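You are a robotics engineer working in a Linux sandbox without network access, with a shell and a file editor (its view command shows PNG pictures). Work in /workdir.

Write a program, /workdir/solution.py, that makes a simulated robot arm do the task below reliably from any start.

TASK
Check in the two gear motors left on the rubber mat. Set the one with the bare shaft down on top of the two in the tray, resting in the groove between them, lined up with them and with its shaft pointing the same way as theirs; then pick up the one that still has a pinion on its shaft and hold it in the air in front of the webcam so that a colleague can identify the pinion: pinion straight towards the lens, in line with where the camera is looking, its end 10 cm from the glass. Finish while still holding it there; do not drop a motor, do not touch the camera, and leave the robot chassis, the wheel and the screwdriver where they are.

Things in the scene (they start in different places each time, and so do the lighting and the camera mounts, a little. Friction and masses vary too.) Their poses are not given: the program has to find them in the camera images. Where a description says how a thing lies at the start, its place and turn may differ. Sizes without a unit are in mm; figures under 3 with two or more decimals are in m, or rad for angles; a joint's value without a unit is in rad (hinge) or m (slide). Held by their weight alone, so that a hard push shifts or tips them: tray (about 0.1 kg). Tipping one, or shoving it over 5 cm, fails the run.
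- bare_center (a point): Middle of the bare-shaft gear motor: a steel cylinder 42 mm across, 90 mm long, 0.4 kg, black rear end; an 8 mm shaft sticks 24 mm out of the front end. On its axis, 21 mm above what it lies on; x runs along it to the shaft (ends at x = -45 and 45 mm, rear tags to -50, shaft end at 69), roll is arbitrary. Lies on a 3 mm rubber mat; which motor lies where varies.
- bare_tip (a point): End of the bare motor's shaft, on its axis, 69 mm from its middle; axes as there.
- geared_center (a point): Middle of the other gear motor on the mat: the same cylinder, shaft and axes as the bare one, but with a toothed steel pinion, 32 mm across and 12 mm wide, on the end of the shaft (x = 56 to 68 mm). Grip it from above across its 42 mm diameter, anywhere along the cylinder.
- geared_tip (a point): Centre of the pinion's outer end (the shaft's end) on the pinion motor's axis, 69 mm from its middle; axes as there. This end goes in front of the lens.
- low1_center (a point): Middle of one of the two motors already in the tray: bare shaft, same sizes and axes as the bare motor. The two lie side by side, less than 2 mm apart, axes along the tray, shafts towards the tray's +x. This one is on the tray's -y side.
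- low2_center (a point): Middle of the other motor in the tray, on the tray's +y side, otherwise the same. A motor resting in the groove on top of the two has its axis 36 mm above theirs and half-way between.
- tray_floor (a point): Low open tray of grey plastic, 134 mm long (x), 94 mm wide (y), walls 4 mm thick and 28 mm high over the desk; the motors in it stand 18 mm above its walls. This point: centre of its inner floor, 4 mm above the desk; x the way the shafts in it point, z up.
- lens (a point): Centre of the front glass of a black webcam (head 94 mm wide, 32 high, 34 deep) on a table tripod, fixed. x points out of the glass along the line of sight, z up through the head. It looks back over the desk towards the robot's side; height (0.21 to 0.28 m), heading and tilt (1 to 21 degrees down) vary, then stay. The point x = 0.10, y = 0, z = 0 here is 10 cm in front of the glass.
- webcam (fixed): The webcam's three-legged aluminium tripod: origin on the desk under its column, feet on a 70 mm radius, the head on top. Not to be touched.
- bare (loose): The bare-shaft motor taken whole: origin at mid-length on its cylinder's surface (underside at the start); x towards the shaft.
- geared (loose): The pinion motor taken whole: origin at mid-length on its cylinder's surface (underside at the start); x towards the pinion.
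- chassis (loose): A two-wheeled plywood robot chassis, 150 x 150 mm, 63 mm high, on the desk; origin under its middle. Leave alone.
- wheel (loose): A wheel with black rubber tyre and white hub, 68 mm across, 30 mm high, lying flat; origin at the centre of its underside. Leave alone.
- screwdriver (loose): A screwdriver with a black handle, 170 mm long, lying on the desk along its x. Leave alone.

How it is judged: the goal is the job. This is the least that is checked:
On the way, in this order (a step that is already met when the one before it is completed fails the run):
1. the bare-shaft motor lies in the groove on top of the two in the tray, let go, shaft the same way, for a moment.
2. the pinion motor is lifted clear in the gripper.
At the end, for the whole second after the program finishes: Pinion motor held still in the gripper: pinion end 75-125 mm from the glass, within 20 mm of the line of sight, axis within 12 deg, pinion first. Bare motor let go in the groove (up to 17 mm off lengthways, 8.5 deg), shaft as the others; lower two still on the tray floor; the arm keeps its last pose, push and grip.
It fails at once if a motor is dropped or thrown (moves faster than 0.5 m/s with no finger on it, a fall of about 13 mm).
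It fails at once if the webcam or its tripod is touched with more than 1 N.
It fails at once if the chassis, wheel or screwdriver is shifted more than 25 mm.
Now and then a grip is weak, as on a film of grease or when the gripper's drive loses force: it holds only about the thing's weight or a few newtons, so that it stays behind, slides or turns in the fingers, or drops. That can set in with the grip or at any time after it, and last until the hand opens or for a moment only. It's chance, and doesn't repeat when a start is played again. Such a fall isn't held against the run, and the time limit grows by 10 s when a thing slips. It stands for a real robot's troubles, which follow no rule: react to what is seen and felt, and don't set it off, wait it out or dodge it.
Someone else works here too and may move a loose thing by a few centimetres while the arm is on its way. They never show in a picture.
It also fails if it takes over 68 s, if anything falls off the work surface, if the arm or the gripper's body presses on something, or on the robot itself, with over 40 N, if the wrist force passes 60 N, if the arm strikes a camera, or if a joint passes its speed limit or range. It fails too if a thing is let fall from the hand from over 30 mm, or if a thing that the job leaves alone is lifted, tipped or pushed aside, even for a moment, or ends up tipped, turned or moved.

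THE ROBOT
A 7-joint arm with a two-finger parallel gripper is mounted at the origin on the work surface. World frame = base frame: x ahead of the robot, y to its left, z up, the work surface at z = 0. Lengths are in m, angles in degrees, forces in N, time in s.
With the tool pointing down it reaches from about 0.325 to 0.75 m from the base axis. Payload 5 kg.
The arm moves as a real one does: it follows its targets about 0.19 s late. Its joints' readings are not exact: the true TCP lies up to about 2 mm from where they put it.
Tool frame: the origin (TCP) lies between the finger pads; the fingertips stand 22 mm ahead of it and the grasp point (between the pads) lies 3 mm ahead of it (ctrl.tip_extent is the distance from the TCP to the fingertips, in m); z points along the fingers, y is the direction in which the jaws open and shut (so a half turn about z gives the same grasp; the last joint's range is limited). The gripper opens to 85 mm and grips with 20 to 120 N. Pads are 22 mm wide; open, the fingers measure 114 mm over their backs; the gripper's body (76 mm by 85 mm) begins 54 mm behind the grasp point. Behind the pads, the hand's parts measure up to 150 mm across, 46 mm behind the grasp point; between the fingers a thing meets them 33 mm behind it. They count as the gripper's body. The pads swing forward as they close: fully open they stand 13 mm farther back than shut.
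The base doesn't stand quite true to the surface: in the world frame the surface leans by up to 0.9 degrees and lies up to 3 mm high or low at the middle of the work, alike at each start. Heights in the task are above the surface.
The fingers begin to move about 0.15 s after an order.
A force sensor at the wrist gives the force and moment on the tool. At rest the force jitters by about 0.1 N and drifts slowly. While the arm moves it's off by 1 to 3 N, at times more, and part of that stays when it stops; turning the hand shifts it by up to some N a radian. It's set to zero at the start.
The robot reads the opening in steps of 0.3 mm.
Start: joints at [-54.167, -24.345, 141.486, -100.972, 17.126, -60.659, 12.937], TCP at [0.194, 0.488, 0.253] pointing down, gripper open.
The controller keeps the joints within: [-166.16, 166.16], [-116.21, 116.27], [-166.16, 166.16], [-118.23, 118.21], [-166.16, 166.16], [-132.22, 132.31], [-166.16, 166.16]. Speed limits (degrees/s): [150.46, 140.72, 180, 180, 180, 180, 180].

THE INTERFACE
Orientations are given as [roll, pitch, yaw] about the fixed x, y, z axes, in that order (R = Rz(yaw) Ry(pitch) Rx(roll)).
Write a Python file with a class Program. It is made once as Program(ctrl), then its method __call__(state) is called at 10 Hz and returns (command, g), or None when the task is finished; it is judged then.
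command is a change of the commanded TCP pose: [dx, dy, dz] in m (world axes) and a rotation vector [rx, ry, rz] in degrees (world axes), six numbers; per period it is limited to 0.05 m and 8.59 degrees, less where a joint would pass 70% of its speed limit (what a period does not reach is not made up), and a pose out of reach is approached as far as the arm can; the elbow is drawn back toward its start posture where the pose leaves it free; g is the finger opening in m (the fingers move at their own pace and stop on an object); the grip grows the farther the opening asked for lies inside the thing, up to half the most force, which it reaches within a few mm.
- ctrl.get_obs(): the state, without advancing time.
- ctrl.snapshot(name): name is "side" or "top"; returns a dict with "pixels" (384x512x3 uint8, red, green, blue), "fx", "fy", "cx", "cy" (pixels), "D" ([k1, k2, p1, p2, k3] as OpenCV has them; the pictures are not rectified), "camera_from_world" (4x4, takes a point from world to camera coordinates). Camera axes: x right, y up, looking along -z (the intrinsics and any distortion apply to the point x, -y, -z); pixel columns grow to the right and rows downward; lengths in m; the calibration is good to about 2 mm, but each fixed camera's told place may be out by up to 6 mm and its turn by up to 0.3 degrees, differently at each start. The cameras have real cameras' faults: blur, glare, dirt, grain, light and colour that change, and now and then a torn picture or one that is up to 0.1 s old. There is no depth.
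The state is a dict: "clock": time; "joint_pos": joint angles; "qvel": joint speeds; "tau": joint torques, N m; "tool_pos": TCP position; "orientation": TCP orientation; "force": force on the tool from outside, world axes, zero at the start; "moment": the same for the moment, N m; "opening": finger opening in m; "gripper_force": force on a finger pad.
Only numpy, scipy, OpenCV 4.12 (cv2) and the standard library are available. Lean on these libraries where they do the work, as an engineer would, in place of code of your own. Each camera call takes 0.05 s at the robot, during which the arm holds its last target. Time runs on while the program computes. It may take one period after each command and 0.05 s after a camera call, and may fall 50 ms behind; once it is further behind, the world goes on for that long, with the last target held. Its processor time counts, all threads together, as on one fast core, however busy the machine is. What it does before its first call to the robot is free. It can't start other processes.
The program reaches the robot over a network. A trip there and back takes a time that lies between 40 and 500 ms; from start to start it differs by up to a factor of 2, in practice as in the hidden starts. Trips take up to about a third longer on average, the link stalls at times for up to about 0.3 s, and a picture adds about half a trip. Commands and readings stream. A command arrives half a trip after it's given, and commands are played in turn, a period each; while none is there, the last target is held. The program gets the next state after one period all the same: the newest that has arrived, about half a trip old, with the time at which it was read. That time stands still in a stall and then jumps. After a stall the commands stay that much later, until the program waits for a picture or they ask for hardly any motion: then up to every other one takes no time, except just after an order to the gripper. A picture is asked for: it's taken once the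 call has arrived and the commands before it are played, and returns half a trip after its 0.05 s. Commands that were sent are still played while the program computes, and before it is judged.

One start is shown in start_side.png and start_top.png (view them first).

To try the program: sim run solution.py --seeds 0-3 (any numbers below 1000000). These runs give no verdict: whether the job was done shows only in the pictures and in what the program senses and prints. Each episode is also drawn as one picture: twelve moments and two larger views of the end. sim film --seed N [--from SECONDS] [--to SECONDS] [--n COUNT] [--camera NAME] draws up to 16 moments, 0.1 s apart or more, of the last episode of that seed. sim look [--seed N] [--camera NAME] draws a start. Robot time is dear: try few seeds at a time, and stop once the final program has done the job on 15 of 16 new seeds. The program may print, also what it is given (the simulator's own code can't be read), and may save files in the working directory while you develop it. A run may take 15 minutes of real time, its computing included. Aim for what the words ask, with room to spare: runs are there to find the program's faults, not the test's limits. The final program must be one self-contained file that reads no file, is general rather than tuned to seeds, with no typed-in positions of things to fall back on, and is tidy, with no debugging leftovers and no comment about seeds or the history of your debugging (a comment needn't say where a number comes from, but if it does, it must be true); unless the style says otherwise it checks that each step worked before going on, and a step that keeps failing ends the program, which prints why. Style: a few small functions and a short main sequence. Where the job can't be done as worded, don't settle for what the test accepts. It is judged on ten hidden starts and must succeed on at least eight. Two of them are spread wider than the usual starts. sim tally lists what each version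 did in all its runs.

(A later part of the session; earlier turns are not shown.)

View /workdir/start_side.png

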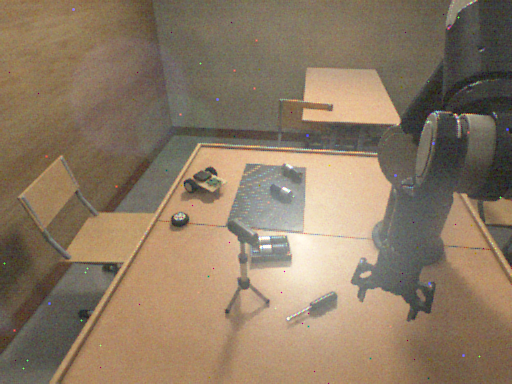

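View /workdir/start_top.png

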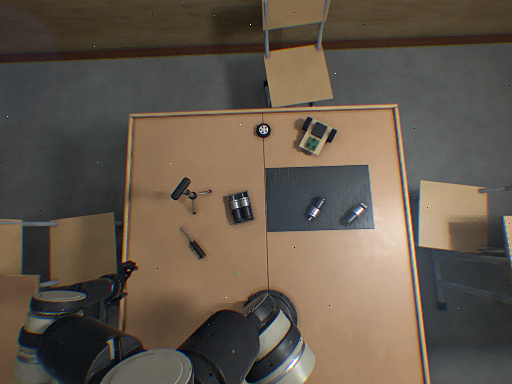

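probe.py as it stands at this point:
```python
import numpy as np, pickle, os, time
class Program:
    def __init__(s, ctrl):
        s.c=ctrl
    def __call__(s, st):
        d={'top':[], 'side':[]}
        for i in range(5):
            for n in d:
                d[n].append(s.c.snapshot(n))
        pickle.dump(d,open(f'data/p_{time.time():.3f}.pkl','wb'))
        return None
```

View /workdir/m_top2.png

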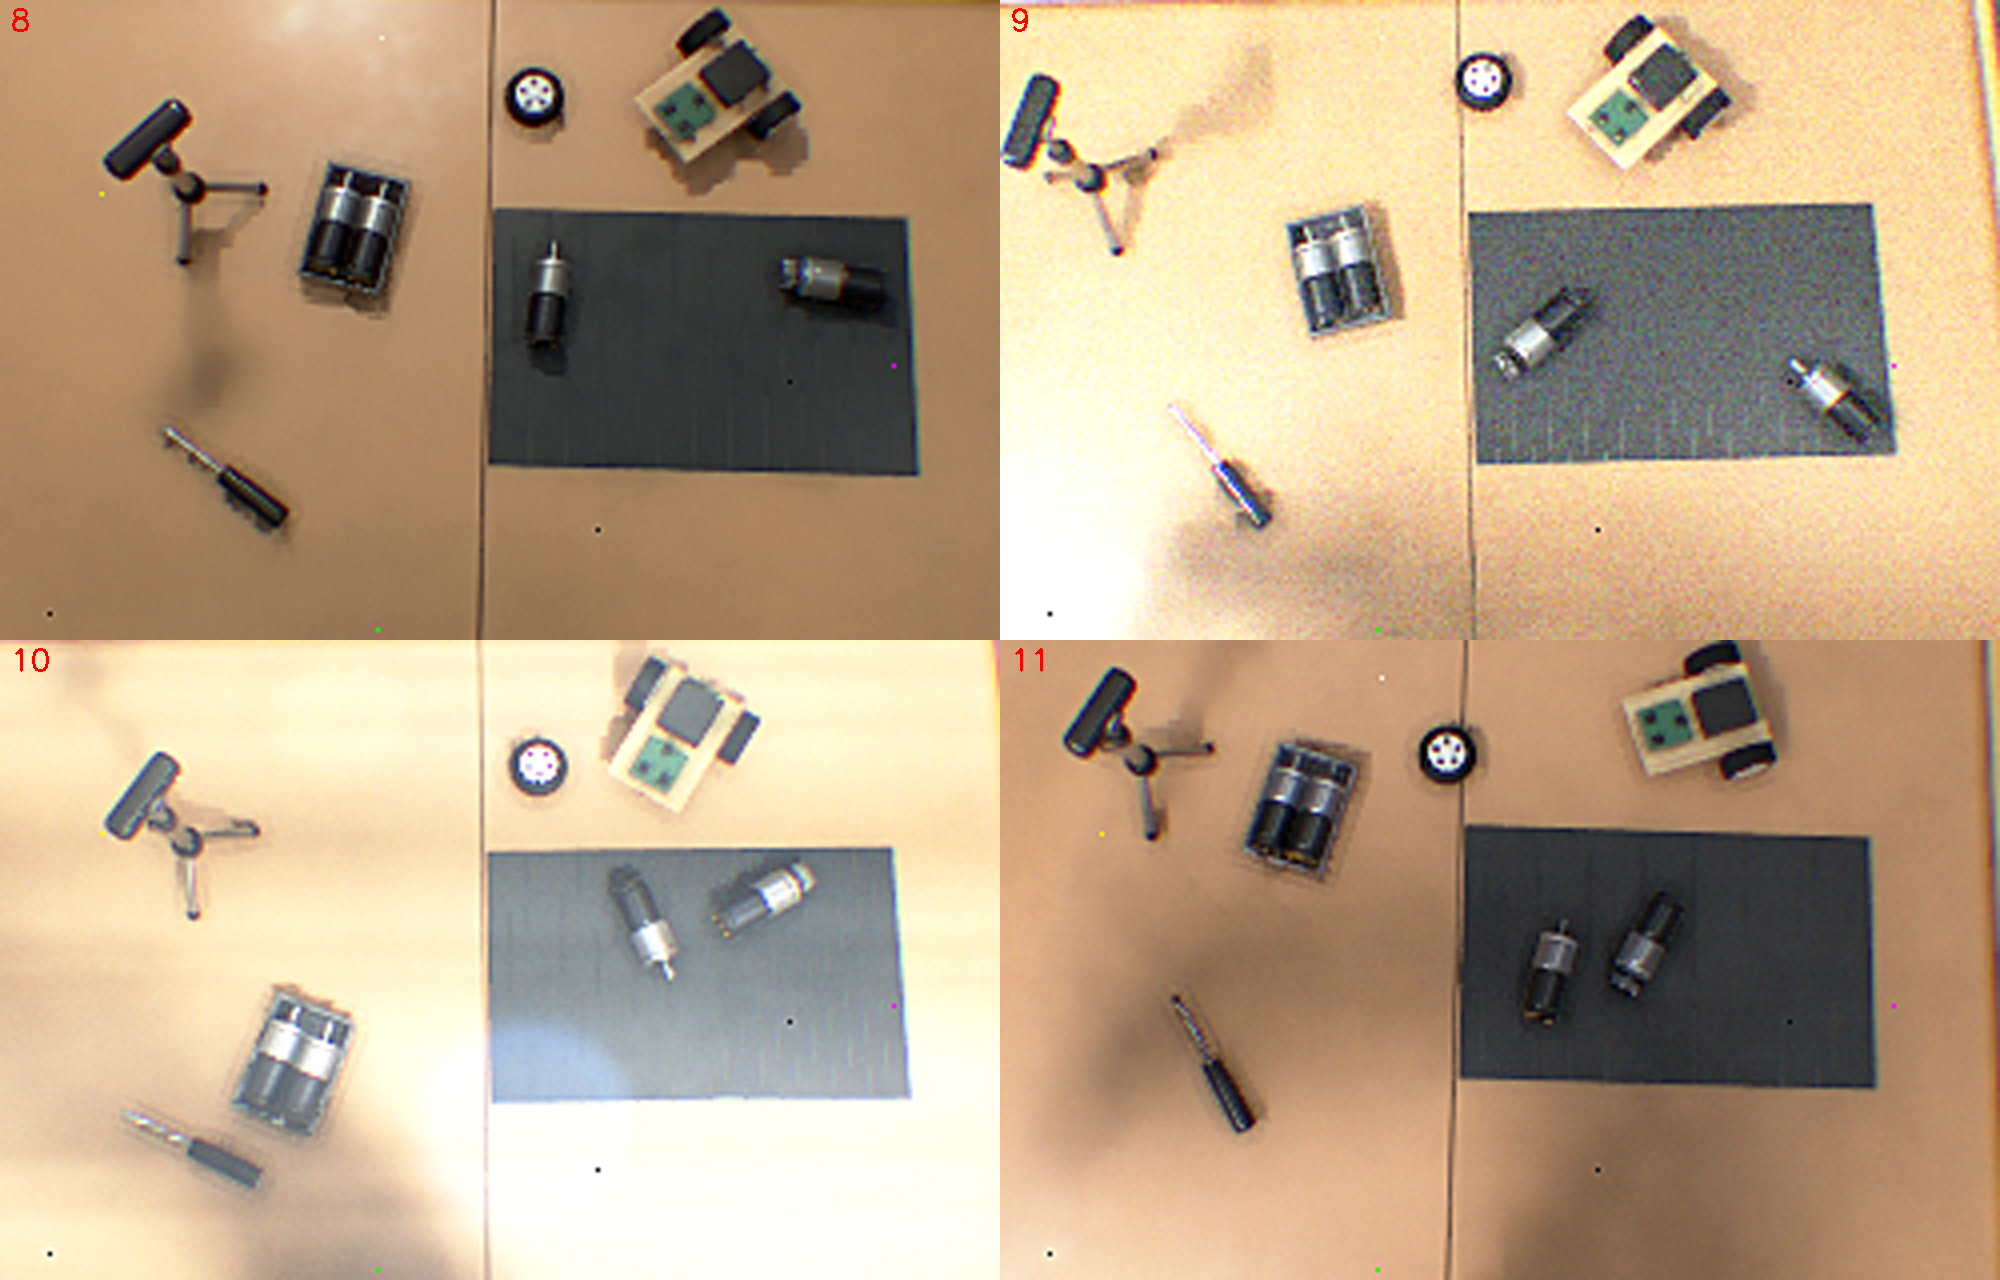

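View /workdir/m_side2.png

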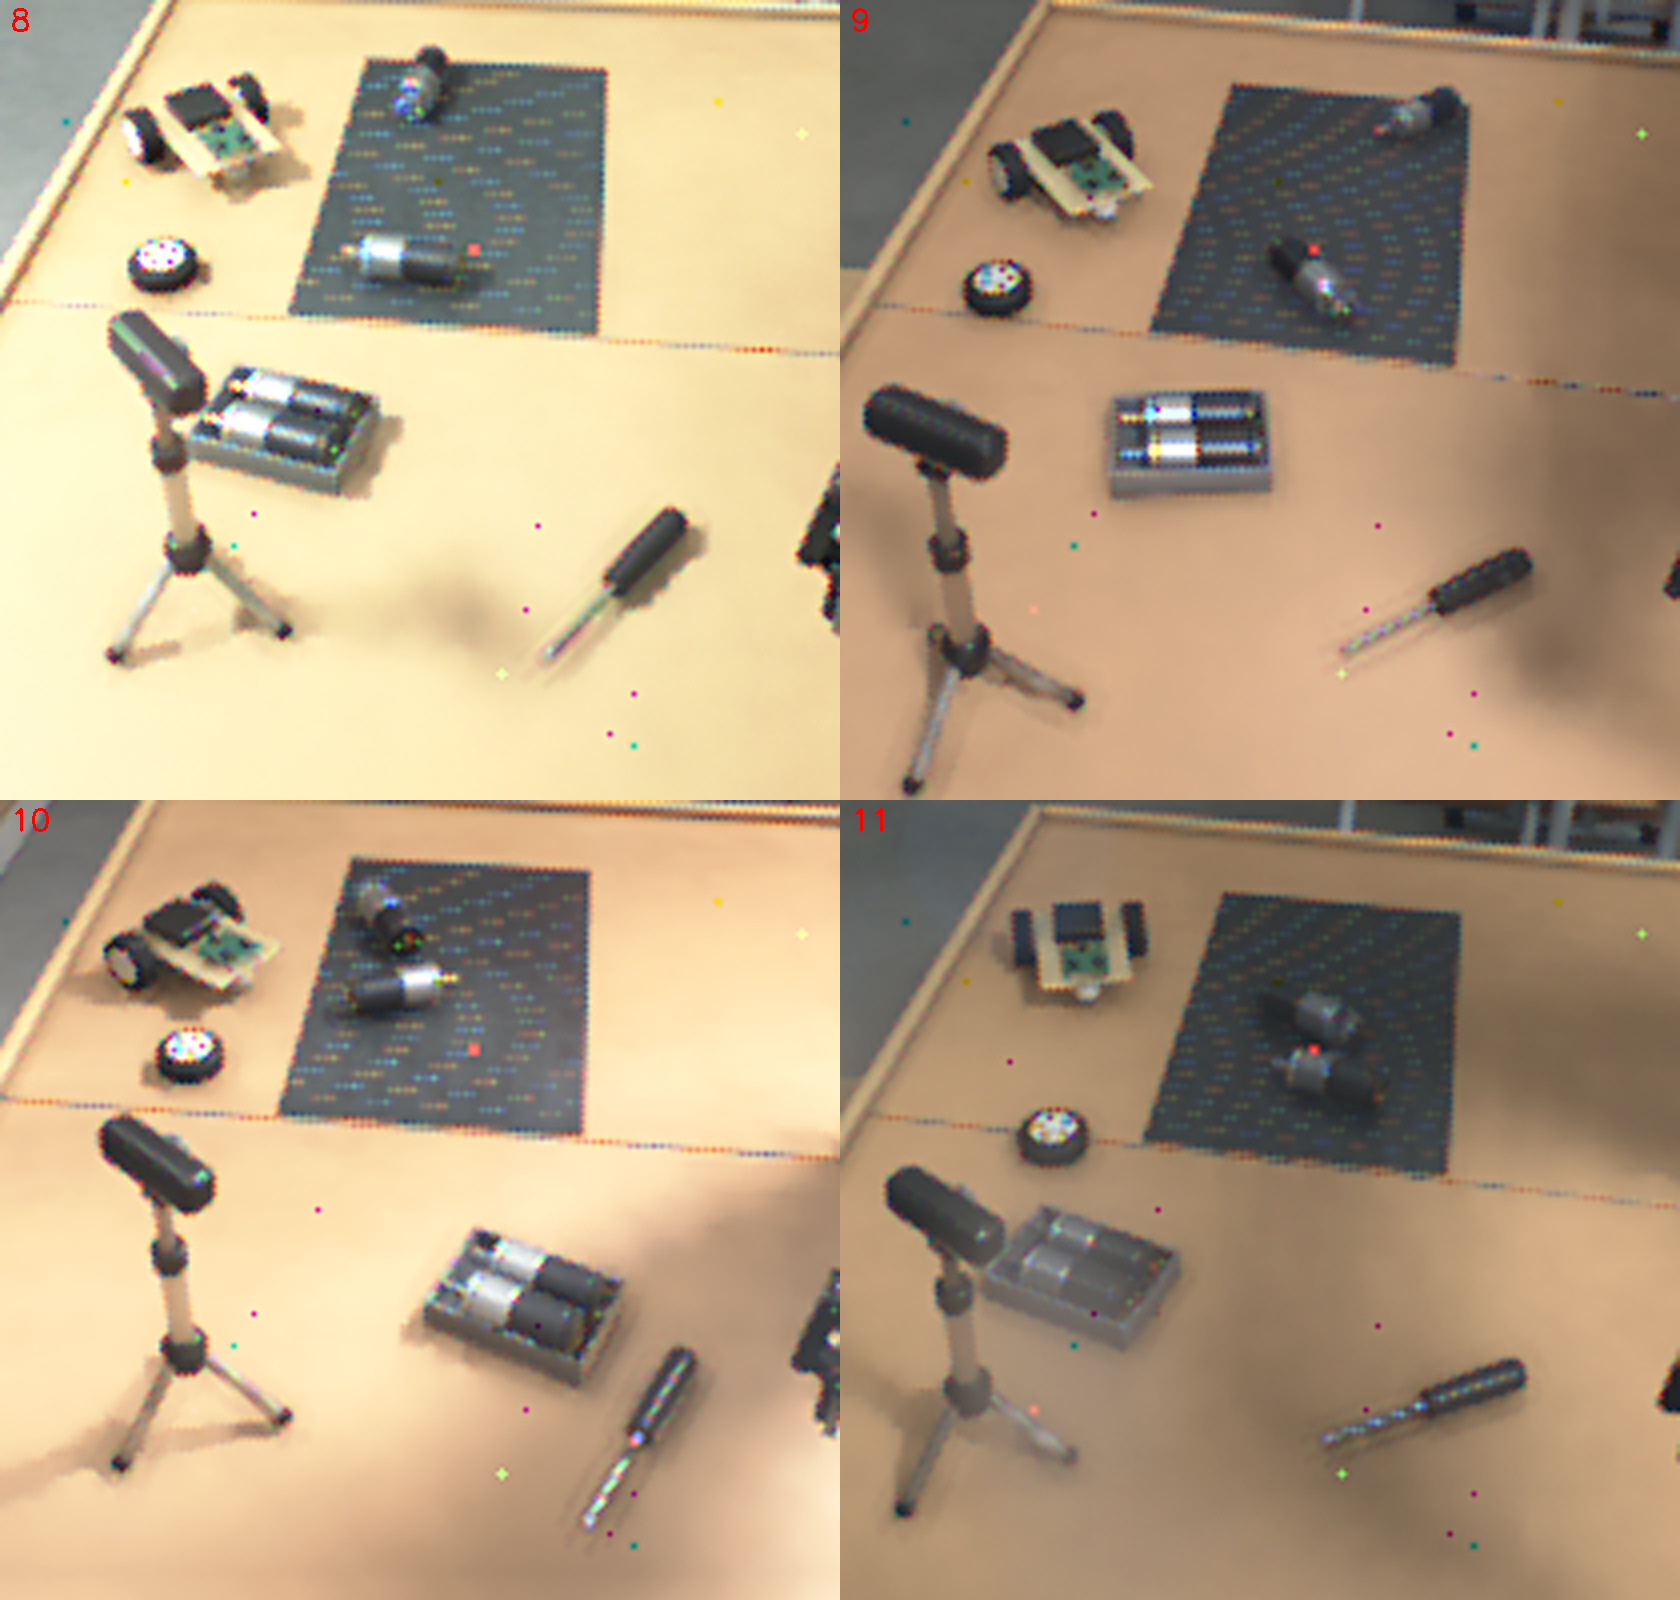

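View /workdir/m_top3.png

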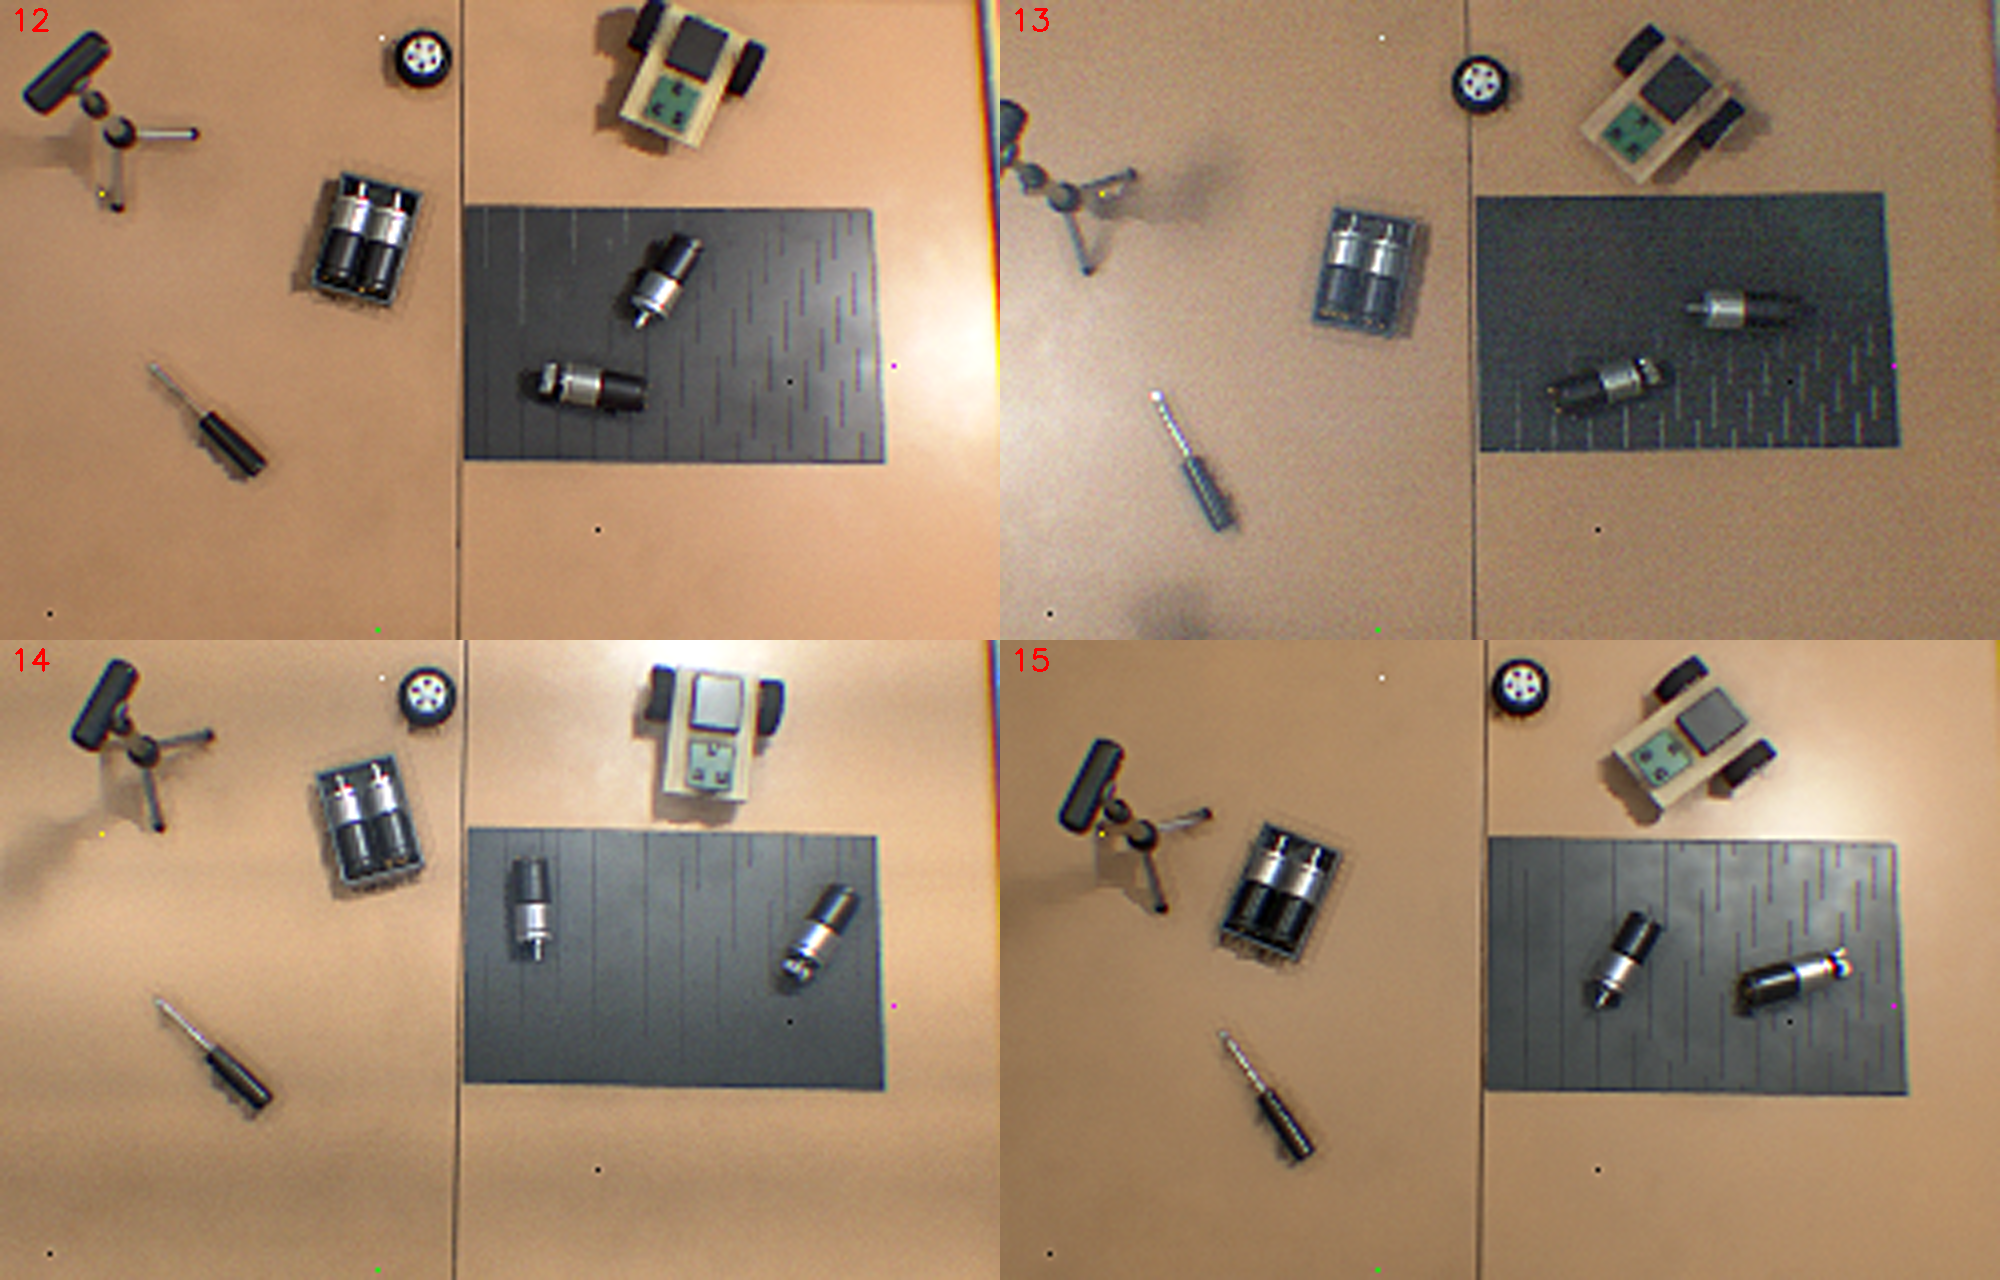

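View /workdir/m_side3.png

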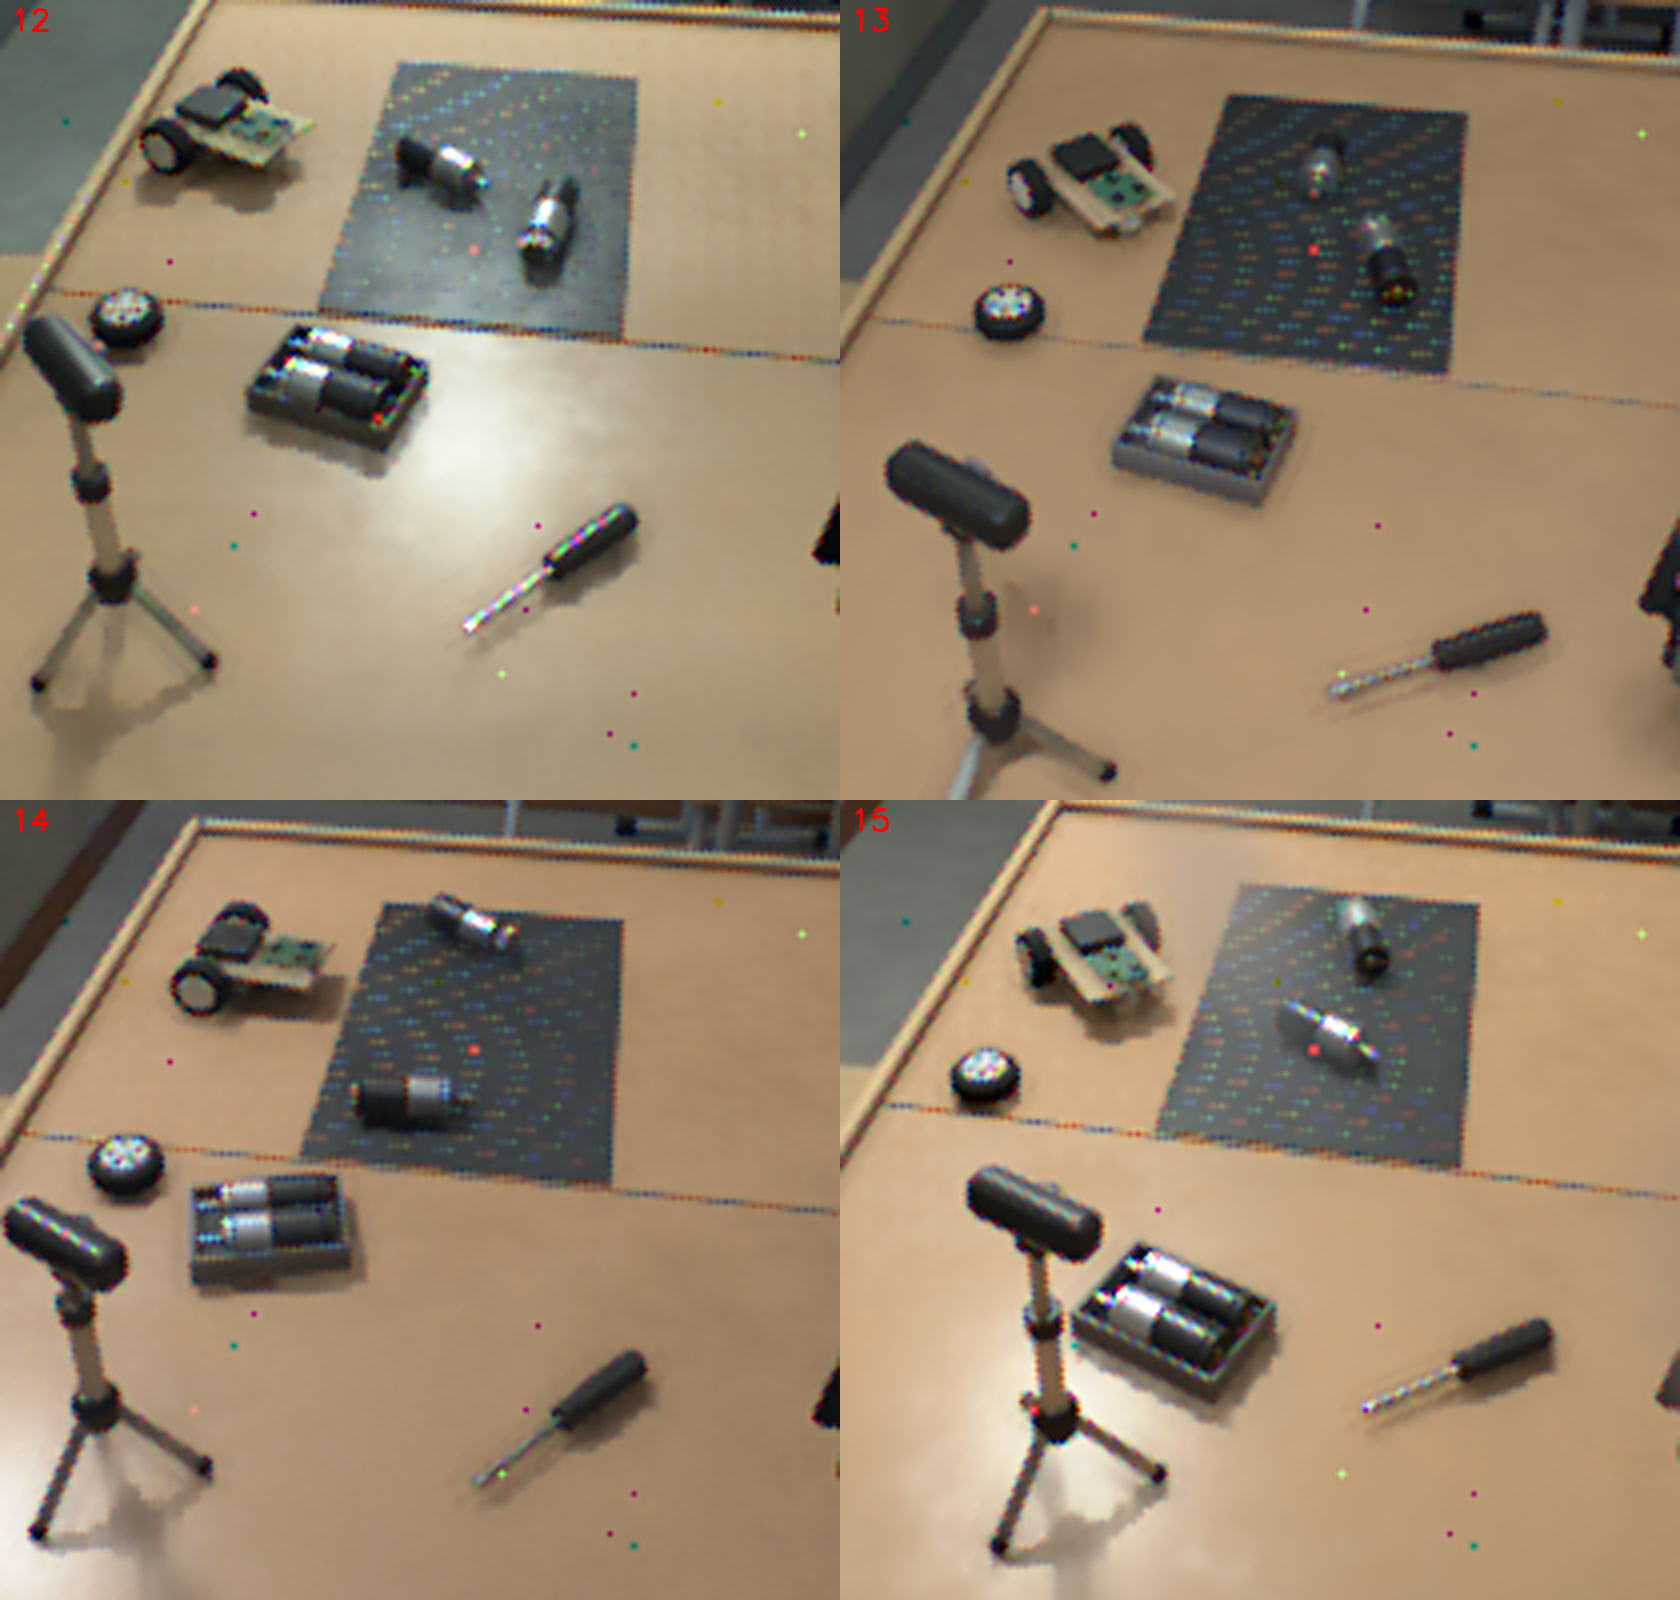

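```bash
cd /workdir; sim film --seed 0 --n 1 --camera foo; sim film --seed 0 --n 2;  sim run probe.py --seeds 16 --film; ls -la pics
```

```text
picture: /workdir/pics/part_0_0.png
seed 16: ran (3.26 s)
  peaks (forces smoothed over 0.04 s; joint_speed as a share of its limit): {'wrist_N': 0.03, 'joint_speed': 0.0}
1 run
total 592
drwxr-xr-x 2 agent agent   4096 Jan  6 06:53 .
drwxr-xr-x 4 agent agent   4096 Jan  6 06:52 ..
-rw-r--r-- 1 agent agent 206476 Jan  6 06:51 look_1.png
-rw-r--r-- 1 agent agent 385237 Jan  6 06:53 part_0_0.png
refused: cameras: side, top
```

View /workdir/pics/part_0_0.png

```bash
cd /workdir; cat > common.py <<'E'
import cv2,glob,pickle,numpy as np
def load():
    out=[]
    for f in sorted(glob.glob('data/p_*.pkl')):
        out.append(pickle.load(open(f,'rb')))
    return out
def proj(s,P):
    P=np.asarray(P,float); T=s['camera_from_world']; q=(P.reshape(-1,3)@T[:3,:3].T+T[:3,3])*[1,-1,-1]
    K=np.array([[s['fx'],0,s['cx']],[0,s['fy'],s['cy']],[0,0,1]])
    return cv2.projectPoints(q,np.zeros(3),np.zeros(3),K,s['D'])[0].reshape(P.shape[:-1]+(2,))
E
cat > t1.py <<'E'
from common import *
D=load()
# rough head finder: darkest blob consistent in both views
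ims={'top':[],'side':[]}
g=np.stack(np.meshgrid(np.arange(.4,.8,.005),np.arange(.15,.5,.005),np.arange(.19,.31,.005),indexing='ij'),-1)
for k,d in enumerate(D):
    sc=0;I={}
    for n in d:
        I[n]=np.mean([s['pixels'] for s in d[n]],0).astype('f4')
        r=I[n][...,0]; r=cv2.GaussianBlur(r,(0,0),3)/cv2.medianBlur(r.astype('u1'),51)
        uv=proj(d[n][0],g).round().astype(int)
        sc=np.maximum(sc,r[uv[...,1].clip(0,383),uv[...,0].clip(0,511)])
    p=g.reshape(-1,3)[sc.argmin()];print(k,p)
    for n in d:
        u,v=proj(d[n][0],p).round().astype(int)
        c=I[n][v-20:v+30,u-22:u+28]; c=(255*(c/c.max())**.7).astype('u1')[...,::-1]
        ims[n].append(cv2.resize(c,None,fx=10,fy=10,interpolation=cv2.INTER_CUBIC))
for n in ims:
    q=ims[n]; cv2.imwrite(f'h_{n}.png',np.vstack([np.hstack(q[4*j:4*j+4]) for j in range(4)]))
E
python3 t1.py
```

View /workdir/h_side.png

View /workdir/h_top.png

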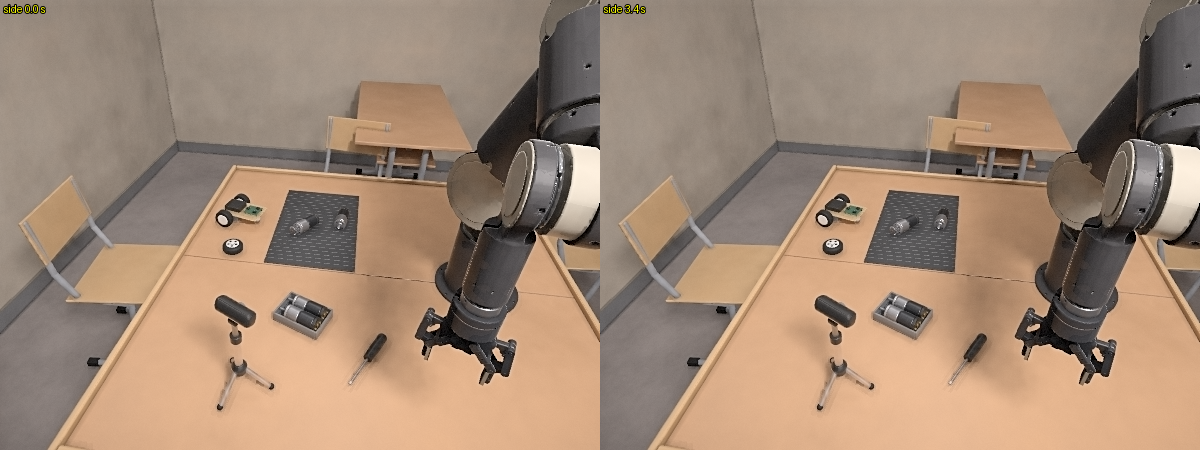

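```text
0 [0.555 0.19  0.195]
1 [0.605 0.42  0.245]
2 [0.64  0.345 0.26 ]
3 [0.705 0.365 0.19 ]
4 [0.61 0.42 0.25]
5 [0.66  0.365 0.26 ]
6 [0.635 0.3   0.24 ]
7 [0.585 0.41  0.245]
8 [0.63  0.335 0.235]
9 [0.675 0.41  0.275]
10 [0.64  0.325 0.245]
11 [0.705 0.35  0.23 ]
12 [0.71  0.38  0.255]
13 [0.66  0.435 0.28 ]
14 [0.7  0.36 0.21]
15 [0.62  0.375 0.26 ]
16 [0.5  0.15 0.27]
```

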